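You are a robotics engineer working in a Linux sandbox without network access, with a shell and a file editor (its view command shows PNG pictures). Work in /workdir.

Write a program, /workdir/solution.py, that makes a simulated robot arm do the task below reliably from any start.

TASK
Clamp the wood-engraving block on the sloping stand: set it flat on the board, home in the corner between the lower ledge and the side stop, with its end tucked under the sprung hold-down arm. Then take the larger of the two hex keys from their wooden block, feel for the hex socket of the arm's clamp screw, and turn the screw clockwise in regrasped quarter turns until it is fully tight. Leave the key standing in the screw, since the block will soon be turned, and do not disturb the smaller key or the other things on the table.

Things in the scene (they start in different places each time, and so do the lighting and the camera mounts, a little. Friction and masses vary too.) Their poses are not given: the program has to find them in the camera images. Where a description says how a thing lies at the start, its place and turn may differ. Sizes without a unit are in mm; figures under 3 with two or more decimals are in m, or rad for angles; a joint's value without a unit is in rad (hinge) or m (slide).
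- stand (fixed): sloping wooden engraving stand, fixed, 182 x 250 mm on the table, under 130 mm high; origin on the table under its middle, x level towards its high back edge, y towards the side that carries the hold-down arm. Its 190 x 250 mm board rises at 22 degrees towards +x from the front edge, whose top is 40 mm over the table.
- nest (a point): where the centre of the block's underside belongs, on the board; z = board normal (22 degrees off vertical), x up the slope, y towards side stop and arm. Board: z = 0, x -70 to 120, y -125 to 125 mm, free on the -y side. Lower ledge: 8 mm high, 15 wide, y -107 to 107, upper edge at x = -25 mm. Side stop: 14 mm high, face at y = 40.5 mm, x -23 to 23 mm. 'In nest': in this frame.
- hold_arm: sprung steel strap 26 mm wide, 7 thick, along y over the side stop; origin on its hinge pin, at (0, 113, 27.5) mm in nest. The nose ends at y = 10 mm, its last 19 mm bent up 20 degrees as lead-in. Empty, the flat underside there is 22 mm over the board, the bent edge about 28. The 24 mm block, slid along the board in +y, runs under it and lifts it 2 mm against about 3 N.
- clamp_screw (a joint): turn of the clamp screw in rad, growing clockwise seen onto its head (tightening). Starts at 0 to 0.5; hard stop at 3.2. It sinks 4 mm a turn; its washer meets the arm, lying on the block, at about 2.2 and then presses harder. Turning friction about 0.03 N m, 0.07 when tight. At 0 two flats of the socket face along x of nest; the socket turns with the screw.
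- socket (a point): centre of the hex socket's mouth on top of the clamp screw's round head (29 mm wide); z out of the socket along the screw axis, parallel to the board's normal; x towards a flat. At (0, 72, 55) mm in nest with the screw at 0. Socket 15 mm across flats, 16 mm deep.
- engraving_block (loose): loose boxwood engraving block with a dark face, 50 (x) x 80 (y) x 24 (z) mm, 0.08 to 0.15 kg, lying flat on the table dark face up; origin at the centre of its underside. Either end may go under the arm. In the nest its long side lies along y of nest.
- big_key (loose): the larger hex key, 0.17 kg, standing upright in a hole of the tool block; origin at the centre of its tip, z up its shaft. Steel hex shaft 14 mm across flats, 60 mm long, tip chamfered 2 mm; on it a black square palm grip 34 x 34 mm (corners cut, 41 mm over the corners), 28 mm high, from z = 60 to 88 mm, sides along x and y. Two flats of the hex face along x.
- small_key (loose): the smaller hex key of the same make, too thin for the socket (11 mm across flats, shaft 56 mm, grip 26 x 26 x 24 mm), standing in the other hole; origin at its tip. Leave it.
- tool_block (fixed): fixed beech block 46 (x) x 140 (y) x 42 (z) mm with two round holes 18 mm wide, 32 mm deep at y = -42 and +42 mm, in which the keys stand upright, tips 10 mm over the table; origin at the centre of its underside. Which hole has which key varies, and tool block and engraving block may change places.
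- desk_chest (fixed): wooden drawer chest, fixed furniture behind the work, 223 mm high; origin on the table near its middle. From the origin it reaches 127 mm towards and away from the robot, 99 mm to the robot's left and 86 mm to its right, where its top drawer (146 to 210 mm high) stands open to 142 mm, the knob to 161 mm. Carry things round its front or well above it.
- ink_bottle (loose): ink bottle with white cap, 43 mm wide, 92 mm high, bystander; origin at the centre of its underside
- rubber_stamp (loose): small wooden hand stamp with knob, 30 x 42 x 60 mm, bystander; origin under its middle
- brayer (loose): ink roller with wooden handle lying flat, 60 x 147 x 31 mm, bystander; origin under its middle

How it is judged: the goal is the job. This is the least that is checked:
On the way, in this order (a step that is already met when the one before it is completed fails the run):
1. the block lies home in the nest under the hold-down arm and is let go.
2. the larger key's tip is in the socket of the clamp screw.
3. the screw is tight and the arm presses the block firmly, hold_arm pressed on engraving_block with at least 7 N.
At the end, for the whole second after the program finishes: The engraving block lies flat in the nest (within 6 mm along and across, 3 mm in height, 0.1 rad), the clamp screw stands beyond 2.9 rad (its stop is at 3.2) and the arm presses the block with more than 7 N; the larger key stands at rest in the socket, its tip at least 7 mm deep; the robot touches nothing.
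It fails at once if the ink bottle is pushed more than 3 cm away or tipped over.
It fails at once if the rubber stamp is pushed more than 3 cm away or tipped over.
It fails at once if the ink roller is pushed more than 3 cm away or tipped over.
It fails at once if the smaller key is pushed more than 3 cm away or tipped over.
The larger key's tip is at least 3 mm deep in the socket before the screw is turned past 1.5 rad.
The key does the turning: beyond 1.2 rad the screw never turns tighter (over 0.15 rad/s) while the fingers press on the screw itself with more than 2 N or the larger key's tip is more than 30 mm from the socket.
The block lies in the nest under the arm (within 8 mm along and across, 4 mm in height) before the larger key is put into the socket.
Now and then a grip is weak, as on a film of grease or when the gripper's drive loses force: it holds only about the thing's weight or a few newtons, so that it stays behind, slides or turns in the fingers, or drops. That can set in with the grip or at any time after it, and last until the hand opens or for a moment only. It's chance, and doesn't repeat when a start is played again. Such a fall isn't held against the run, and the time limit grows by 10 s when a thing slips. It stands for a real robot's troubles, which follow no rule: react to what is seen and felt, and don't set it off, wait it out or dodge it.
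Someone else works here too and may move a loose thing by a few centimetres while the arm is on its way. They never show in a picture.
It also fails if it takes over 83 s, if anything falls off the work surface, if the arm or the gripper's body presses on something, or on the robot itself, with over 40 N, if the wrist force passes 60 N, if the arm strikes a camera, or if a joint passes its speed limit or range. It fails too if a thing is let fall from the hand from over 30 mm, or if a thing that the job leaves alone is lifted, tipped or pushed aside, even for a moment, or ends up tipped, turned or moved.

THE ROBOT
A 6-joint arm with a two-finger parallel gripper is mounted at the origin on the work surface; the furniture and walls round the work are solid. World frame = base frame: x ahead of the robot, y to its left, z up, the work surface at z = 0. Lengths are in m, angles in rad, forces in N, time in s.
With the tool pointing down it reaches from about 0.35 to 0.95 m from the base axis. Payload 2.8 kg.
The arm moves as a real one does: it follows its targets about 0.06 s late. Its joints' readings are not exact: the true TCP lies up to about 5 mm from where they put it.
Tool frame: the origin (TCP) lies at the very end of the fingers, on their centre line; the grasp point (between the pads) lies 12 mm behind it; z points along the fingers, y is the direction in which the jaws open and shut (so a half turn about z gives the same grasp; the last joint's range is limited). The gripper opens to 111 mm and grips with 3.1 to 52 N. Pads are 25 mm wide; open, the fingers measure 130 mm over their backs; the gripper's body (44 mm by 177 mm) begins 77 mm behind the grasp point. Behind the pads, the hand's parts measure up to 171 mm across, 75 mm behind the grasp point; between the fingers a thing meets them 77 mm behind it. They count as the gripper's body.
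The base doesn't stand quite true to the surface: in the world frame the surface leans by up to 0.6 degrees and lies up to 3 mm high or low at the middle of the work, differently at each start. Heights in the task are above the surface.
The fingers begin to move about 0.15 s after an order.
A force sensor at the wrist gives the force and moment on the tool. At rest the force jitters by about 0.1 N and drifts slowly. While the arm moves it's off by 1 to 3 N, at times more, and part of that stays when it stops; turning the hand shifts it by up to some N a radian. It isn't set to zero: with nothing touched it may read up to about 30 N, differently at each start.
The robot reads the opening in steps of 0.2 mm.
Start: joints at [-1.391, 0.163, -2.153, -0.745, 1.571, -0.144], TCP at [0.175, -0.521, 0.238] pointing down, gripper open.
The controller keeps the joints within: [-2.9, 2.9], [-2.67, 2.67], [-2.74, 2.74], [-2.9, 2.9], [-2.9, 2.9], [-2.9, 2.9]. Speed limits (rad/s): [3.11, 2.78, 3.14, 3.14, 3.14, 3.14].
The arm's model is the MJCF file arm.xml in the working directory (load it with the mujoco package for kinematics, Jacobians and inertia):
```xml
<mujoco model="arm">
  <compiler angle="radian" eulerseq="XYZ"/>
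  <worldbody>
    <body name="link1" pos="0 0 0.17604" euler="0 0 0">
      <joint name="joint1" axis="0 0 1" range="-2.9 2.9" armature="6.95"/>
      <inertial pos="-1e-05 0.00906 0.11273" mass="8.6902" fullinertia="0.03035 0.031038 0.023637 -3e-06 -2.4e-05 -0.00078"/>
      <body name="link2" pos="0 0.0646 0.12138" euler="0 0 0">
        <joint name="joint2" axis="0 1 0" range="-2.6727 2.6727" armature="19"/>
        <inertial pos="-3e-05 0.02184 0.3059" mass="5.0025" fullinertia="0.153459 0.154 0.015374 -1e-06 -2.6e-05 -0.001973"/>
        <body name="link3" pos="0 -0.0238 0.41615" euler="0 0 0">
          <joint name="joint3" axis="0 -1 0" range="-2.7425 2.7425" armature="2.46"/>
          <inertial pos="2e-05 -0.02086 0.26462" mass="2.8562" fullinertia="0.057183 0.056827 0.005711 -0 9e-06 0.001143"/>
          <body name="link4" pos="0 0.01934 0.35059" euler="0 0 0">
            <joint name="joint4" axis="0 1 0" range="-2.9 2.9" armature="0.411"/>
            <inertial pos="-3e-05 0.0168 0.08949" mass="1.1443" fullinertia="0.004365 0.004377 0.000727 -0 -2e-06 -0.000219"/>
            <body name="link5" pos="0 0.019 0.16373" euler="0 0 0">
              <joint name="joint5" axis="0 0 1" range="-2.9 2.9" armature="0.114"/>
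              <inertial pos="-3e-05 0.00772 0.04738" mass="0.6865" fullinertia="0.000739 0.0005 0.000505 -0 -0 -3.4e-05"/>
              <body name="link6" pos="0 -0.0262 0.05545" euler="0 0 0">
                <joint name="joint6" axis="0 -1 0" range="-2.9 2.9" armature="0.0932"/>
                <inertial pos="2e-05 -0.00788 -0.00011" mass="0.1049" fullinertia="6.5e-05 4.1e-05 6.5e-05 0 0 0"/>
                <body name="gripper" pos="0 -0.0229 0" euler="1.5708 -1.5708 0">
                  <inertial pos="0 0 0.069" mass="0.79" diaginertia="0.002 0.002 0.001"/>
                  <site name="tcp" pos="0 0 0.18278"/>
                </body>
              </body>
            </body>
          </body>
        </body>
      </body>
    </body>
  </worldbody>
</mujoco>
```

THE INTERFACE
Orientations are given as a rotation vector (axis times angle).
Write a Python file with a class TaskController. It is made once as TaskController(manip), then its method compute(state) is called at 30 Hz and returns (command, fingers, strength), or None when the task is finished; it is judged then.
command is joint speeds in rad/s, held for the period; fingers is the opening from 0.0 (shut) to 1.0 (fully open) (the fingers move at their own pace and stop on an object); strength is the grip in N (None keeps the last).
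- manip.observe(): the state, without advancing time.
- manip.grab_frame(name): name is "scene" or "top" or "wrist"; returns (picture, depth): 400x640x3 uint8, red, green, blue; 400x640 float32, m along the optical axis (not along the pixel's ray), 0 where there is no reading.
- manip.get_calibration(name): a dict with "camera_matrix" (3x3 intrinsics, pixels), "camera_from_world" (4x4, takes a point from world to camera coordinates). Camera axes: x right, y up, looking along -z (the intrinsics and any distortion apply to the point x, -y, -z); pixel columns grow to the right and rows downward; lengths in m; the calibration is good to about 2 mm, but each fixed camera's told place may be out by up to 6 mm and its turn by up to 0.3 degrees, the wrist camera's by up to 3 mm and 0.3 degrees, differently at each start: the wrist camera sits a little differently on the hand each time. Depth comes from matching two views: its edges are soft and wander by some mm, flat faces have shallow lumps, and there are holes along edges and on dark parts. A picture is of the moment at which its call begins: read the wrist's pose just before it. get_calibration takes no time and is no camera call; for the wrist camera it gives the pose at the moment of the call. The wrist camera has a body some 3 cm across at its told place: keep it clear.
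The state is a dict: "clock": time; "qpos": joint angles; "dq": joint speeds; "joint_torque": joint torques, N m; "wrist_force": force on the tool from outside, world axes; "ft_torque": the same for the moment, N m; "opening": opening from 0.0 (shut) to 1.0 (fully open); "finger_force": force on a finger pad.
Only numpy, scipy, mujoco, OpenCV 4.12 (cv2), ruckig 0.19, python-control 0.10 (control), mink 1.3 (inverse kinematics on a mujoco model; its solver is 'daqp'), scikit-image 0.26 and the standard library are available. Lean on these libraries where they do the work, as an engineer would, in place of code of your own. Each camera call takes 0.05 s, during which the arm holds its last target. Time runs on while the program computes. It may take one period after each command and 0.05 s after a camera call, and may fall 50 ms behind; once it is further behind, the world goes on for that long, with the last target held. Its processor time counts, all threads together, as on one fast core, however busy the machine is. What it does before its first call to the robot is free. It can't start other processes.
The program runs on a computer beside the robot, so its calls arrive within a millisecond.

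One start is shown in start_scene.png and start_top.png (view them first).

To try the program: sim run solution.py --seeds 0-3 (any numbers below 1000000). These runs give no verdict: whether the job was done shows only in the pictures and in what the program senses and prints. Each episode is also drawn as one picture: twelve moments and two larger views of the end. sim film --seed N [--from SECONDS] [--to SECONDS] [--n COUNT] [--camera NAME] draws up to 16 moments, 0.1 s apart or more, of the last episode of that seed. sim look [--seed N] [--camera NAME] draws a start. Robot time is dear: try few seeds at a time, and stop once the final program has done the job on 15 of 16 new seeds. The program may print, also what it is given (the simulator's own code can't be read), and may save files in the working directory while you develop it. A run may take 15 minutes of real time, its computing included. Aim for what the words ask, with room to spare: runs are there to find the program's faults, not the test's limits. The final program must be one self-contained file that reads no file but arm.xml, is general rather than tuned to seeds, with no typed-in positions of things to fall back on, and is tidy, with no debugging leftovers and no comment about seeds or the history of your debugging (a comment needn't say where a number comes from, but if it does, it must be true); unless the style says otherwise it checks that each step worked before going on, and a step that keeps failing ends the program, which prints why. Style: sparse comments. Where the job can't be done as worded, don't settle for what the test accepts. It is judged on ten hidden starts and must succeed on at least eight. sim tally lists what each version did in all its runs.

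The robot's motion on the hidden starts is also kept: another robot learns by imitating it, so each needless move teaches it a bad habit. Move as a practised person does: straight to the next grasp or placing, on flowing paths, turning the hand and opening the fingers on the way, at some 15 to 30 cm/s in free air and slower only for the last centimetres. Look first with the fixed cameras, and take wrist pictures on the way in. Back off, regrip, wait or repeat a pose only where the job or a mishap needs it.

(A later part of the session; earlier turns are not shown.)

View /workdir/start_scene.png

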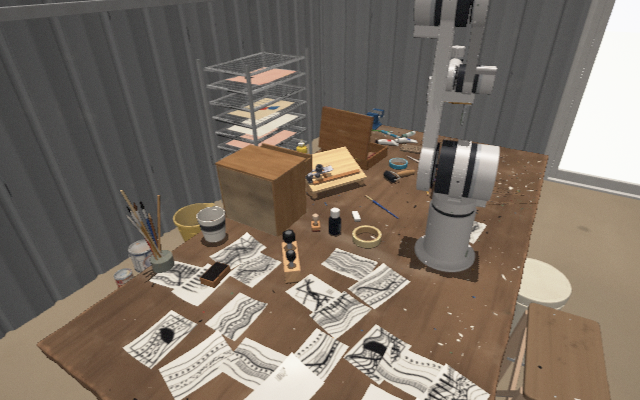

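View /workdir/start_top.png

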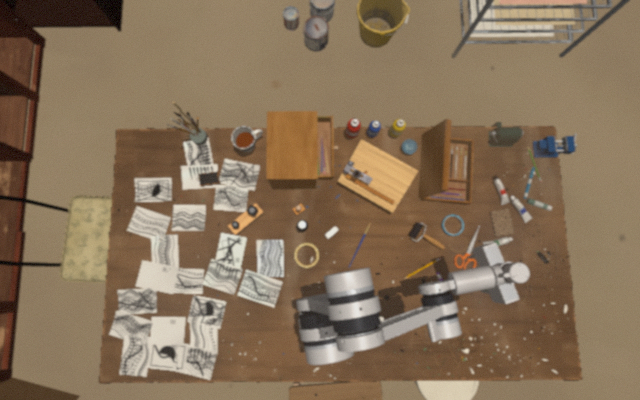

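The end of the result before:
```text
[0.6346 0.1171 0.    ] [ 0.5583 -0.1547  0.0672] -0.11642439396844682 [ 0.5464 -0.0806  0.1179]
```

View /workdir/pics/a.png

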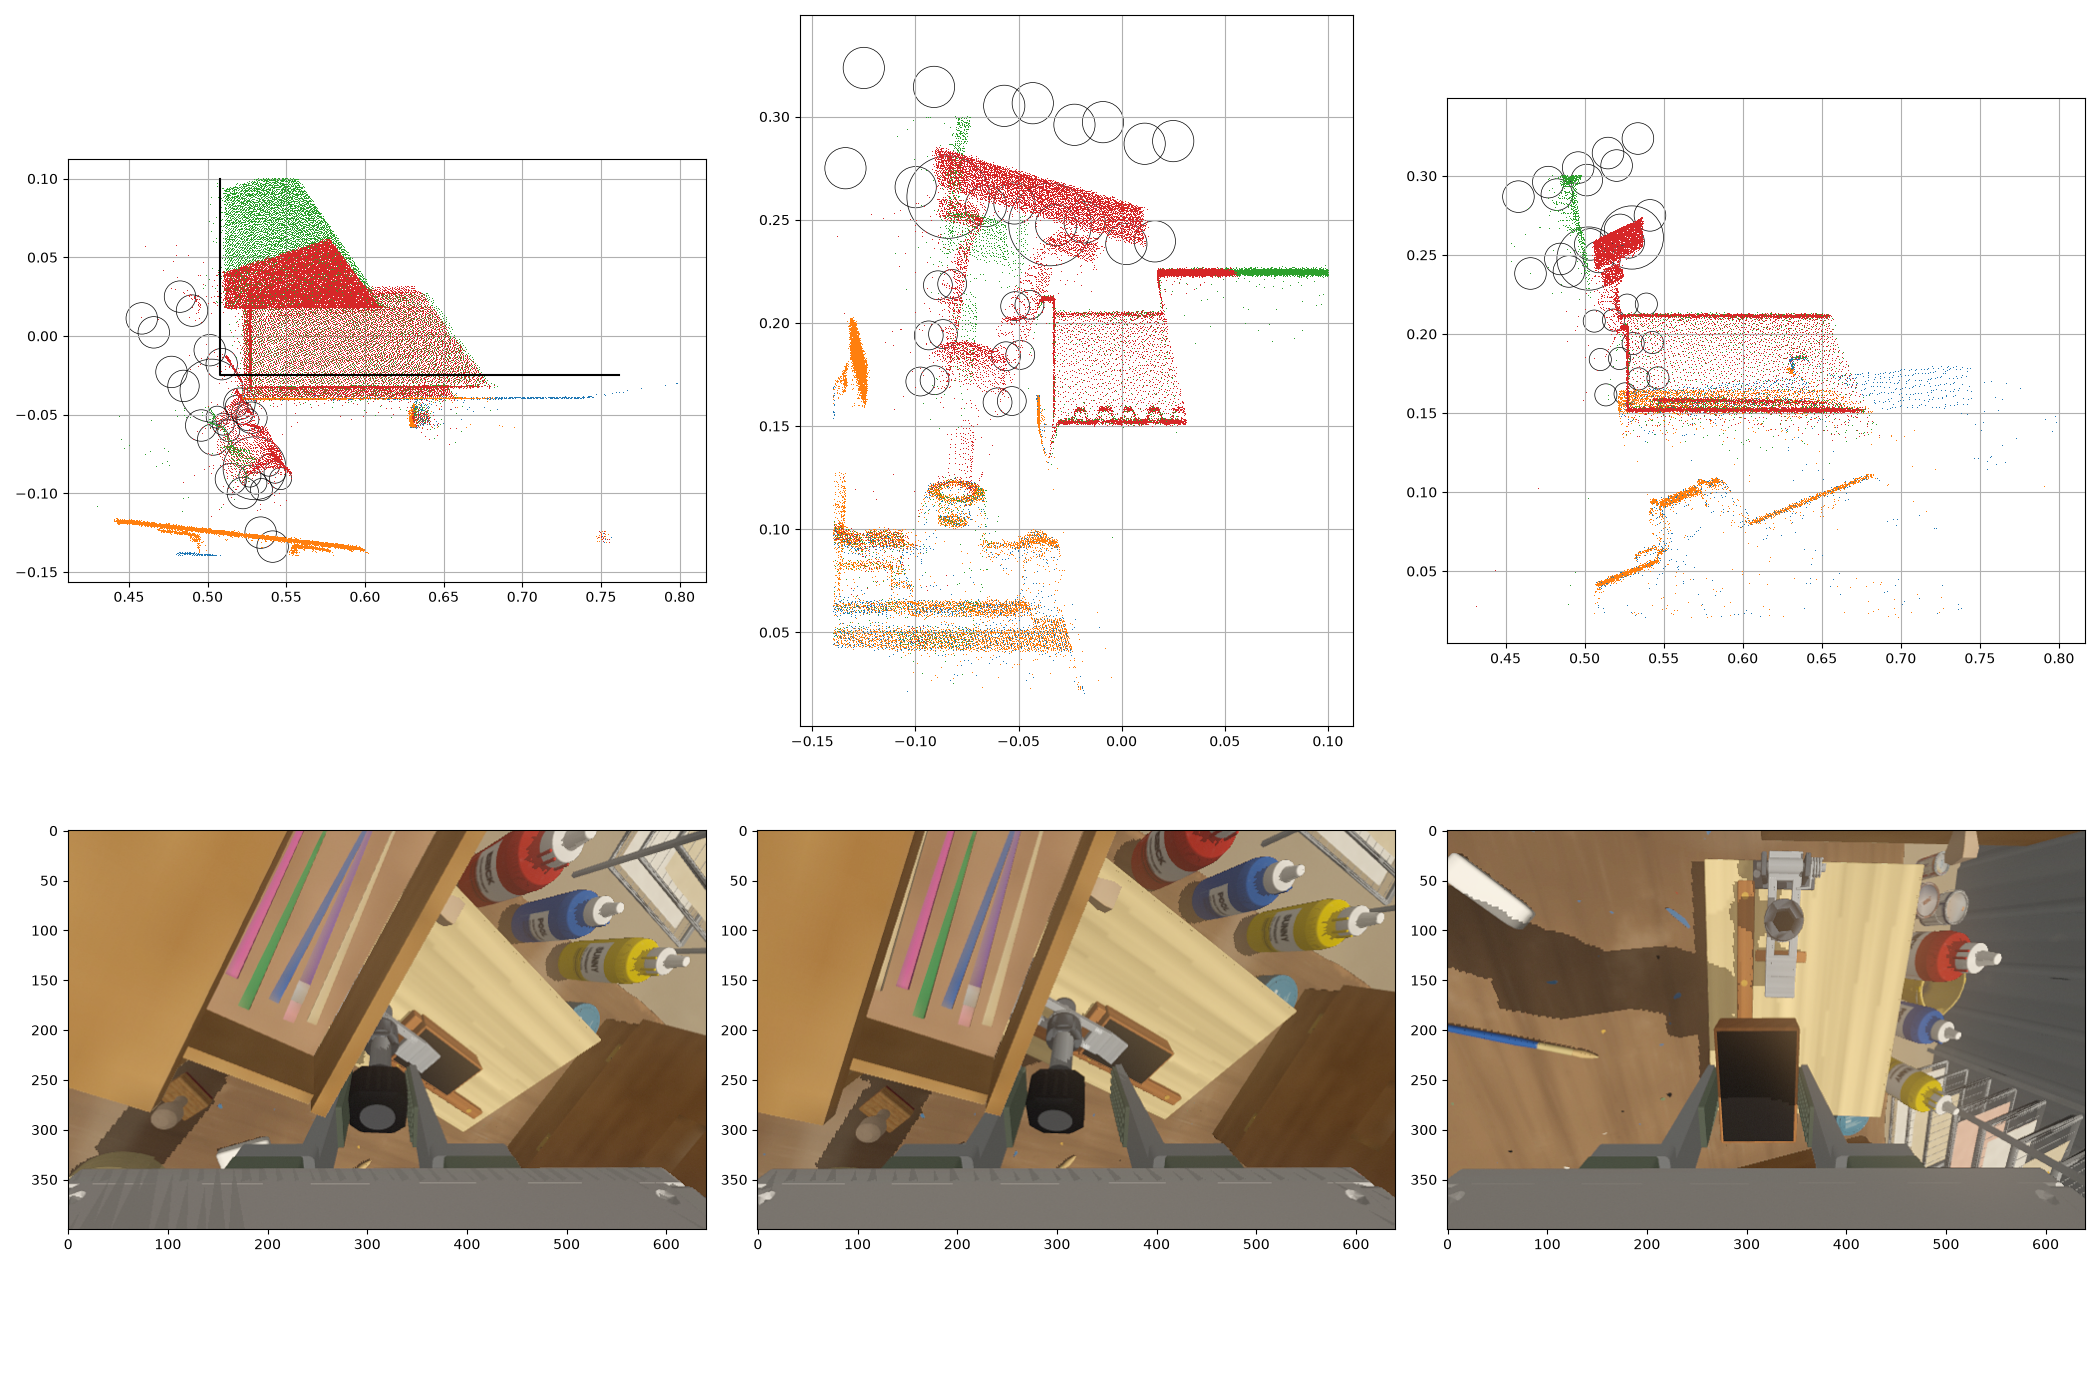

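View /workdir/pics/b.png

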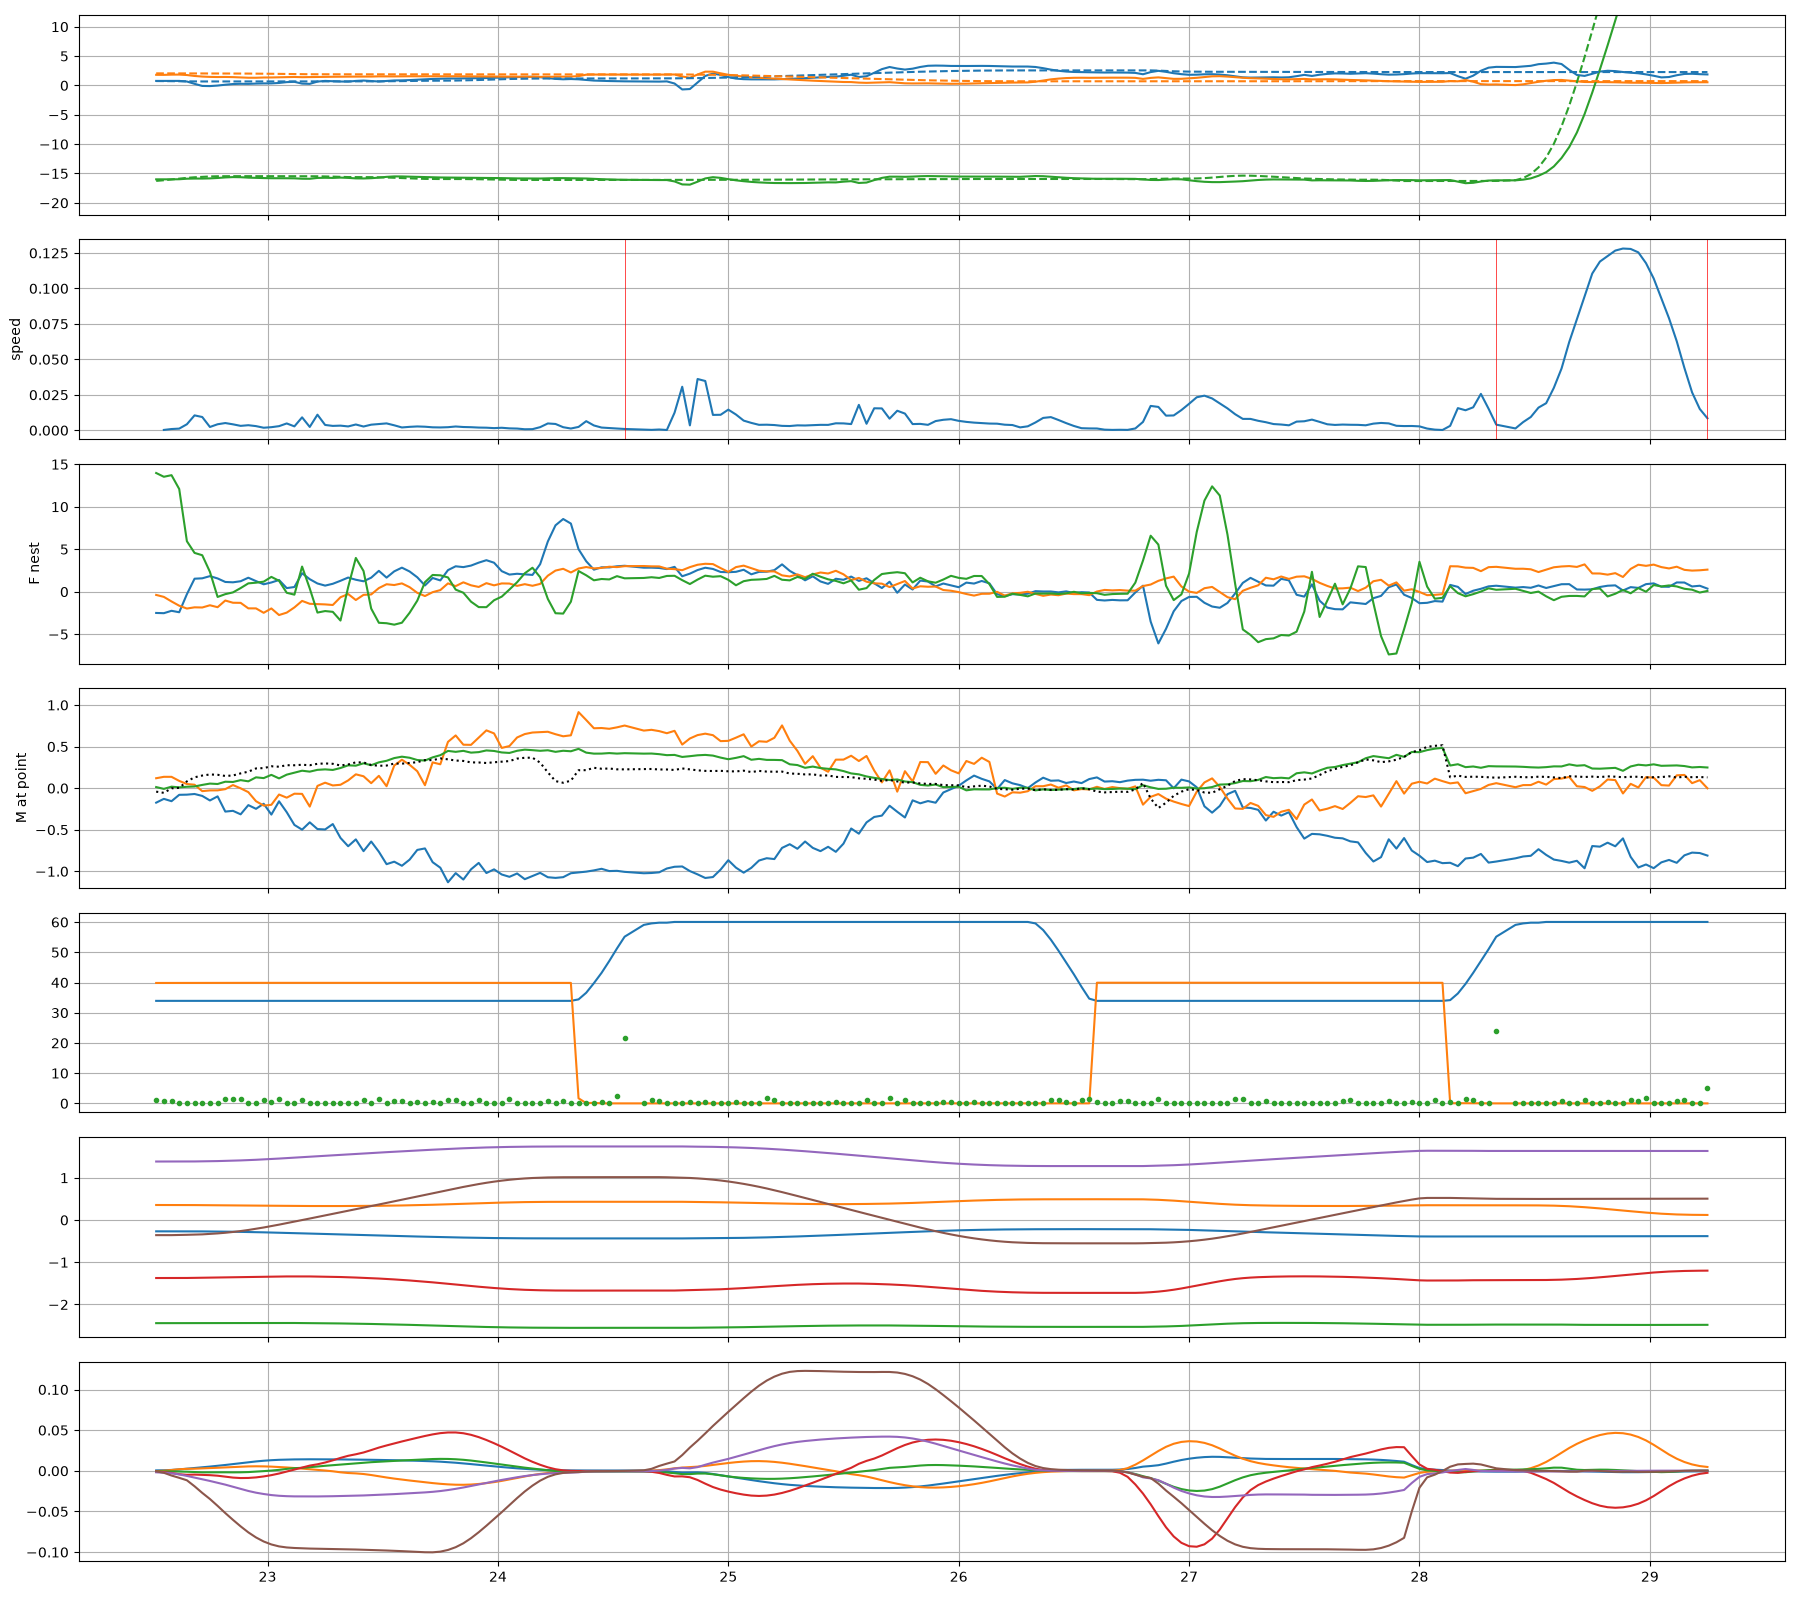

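```bash
cd /workdir; cat > dev/t6.py <<'E'
import os,sys; os.chdir('/workdir'); sys.path.insert(0,'dev')
from t3 import *
import matplotlib; matplotlib.use('Agg'); import matplotlib.pyplot as plt
np.set_printoptions(precision=3,suppress=True,linewidth=200)
arm=Arm()
f,a=plt.subplots(3,2,figsize=(20,14)); a=a.ravel()
for k in range(4):
    log,pics,info=pickle.load(open(f'data/fly_{k}.pkl','rb'))
    R=np.array([arm.hand(l[0]['qpos']).R for l in log]); q=np.array([l[0]['qpos'] for l in log])
    for key in ('wrist_force','ft_torque'):
        W=np.array([l[0][key] for l in log]); ok=np.linalg.norm(W-np.median(W,0),axis=1)<(9 if key=='wrist_force' else 1.5)
        A=np.concatenate([R,np.tile(np.eye(3),(len(R),1,1))],2)[ok].reshape(-1,6); c=np.linalg.lstsq(A,W[ok].ravel(),rcond=None)[0]
        B=np.c_[R.reshape(-1,9),np.ones(len(R))][ok]; c2=np.linalg.lstsq(B,W[ok],rcond=None)[0]
        print(k,key,W[ok].std(0),(A@c-W[ok].ravel()).reshape(-1,3).std(0),c,(B@c2-W[ok]).std(0))
    for p in pics:
        v=View(p[2],p[3],p[4],arm.hand(p[1]['qpos'])); P=v.points(WORLD,(.45,-.1,.14),(.8,.3,.235),2); P=P[np.linalg.norm(P-v.hand.out([0,0,-.08]),axis=1)>.12]
        a[0].plot(P[:,0],P[:,1],',',c='C%d'%k)
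for k in range(4):
    d=pickle.load(open(f'data/fixed_{k}.pkl','rb')); S=Survey(View(*d['top'],None)); ch=S.chest()
    i,j=np.rint((ch.p[:2]-S.MIDDLE)/S.CELL+S.HALF).astype(int)
    H=np.where(S.seen,S.height,np.nan); g=np.arange(-50,51)
    a[2].plot(g*4,np.nanmedian(H[i-20:i+20,j-50:j+51],0),'.-'); a[3].plot(g*4,np.nanmedian(H[i-50:i+51,j-15:j+15],1),'.-')
    P=View(*d['scene'],None).points(WORLD,(.45,-.1,.1),(.8,.3,.235)); a[1].plot(P[:,0],P[:,1],',',c='C%d'%k)
    P=View(*d['top'],None).points(WORLD,(.45,-.1,.18),(.8,.3,.255)); a[4].plot(P[:,0],P[:,1],'.',ms=1,c='C%d'%k)
for x in a: x.grid()
plt.tight_layout(); plt.savefig('pics/a.png')
E
python dev/t6.py 2>&1 | grep -v -i warn
```

View /workdir/pics/a.png

```text
  a[2].plot(g*4,np.nanmedian(H[i-20:i+20,j-50:j+51],0),'.-'); a[3].plot(g*4,np.nanmedian(H[i-50:i+51,j-15:j+15],1),'.-')
0 wrist_force [1.024 1.737 0.61 ] [0.506 0.576 0.547] [ -2.086  -1.071   0.33    3.483   5.554 -13.094] [0.498 0.539 0.504]
0 ft_torque [0.093 0.183 0.038] [0.093 0.17  0.041] [-0.043 -0.07  -0.009  0.24  -0.024 -0.   ] [0.019 0.021 0.007]
1 wrist_force [0.548 0.548 0.621] [0.492 0.492 0.614] [-0.193 -0.363 -0.396  3.378 -0.548 -0.259] [0.474 0.477 0.586]
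1 ft_torque [0.035 0.112 0.019] [0.04  0.106 0.019] [ 0.035  0.017 -0.039  0.015  0.015 -0.052] [0.02  0.02  0.008]
2 wrist_force [1.178 0.991 0.633] [0.533 0.466 0.609] [ 1.56  -0.464 -0.787  0.137 -6.202 -4.191] [0.519 0.444 0.586]
2 ft_torque [0.04  0.113 0.044] [0.024 0.107 0.046] [ 0.05  -0.018 -0.04  -0.036  0.06  -0.041] [0.02  0.02  0.008]
3 wrist_force [0.623 0.607 0.59 ] [0.525 0.521 0.579] [  0.506  -0.317  -0.147  -0.896  -2.835 -11.633] [0.512 0.493 0.536]
3 ft_torque [0.086 0.175 0.026] [0.047 0.112 0.036] [ 0.189  0.044  0.004  0.043  0.056 -0.013] [0.02  0.065 0.009]
```

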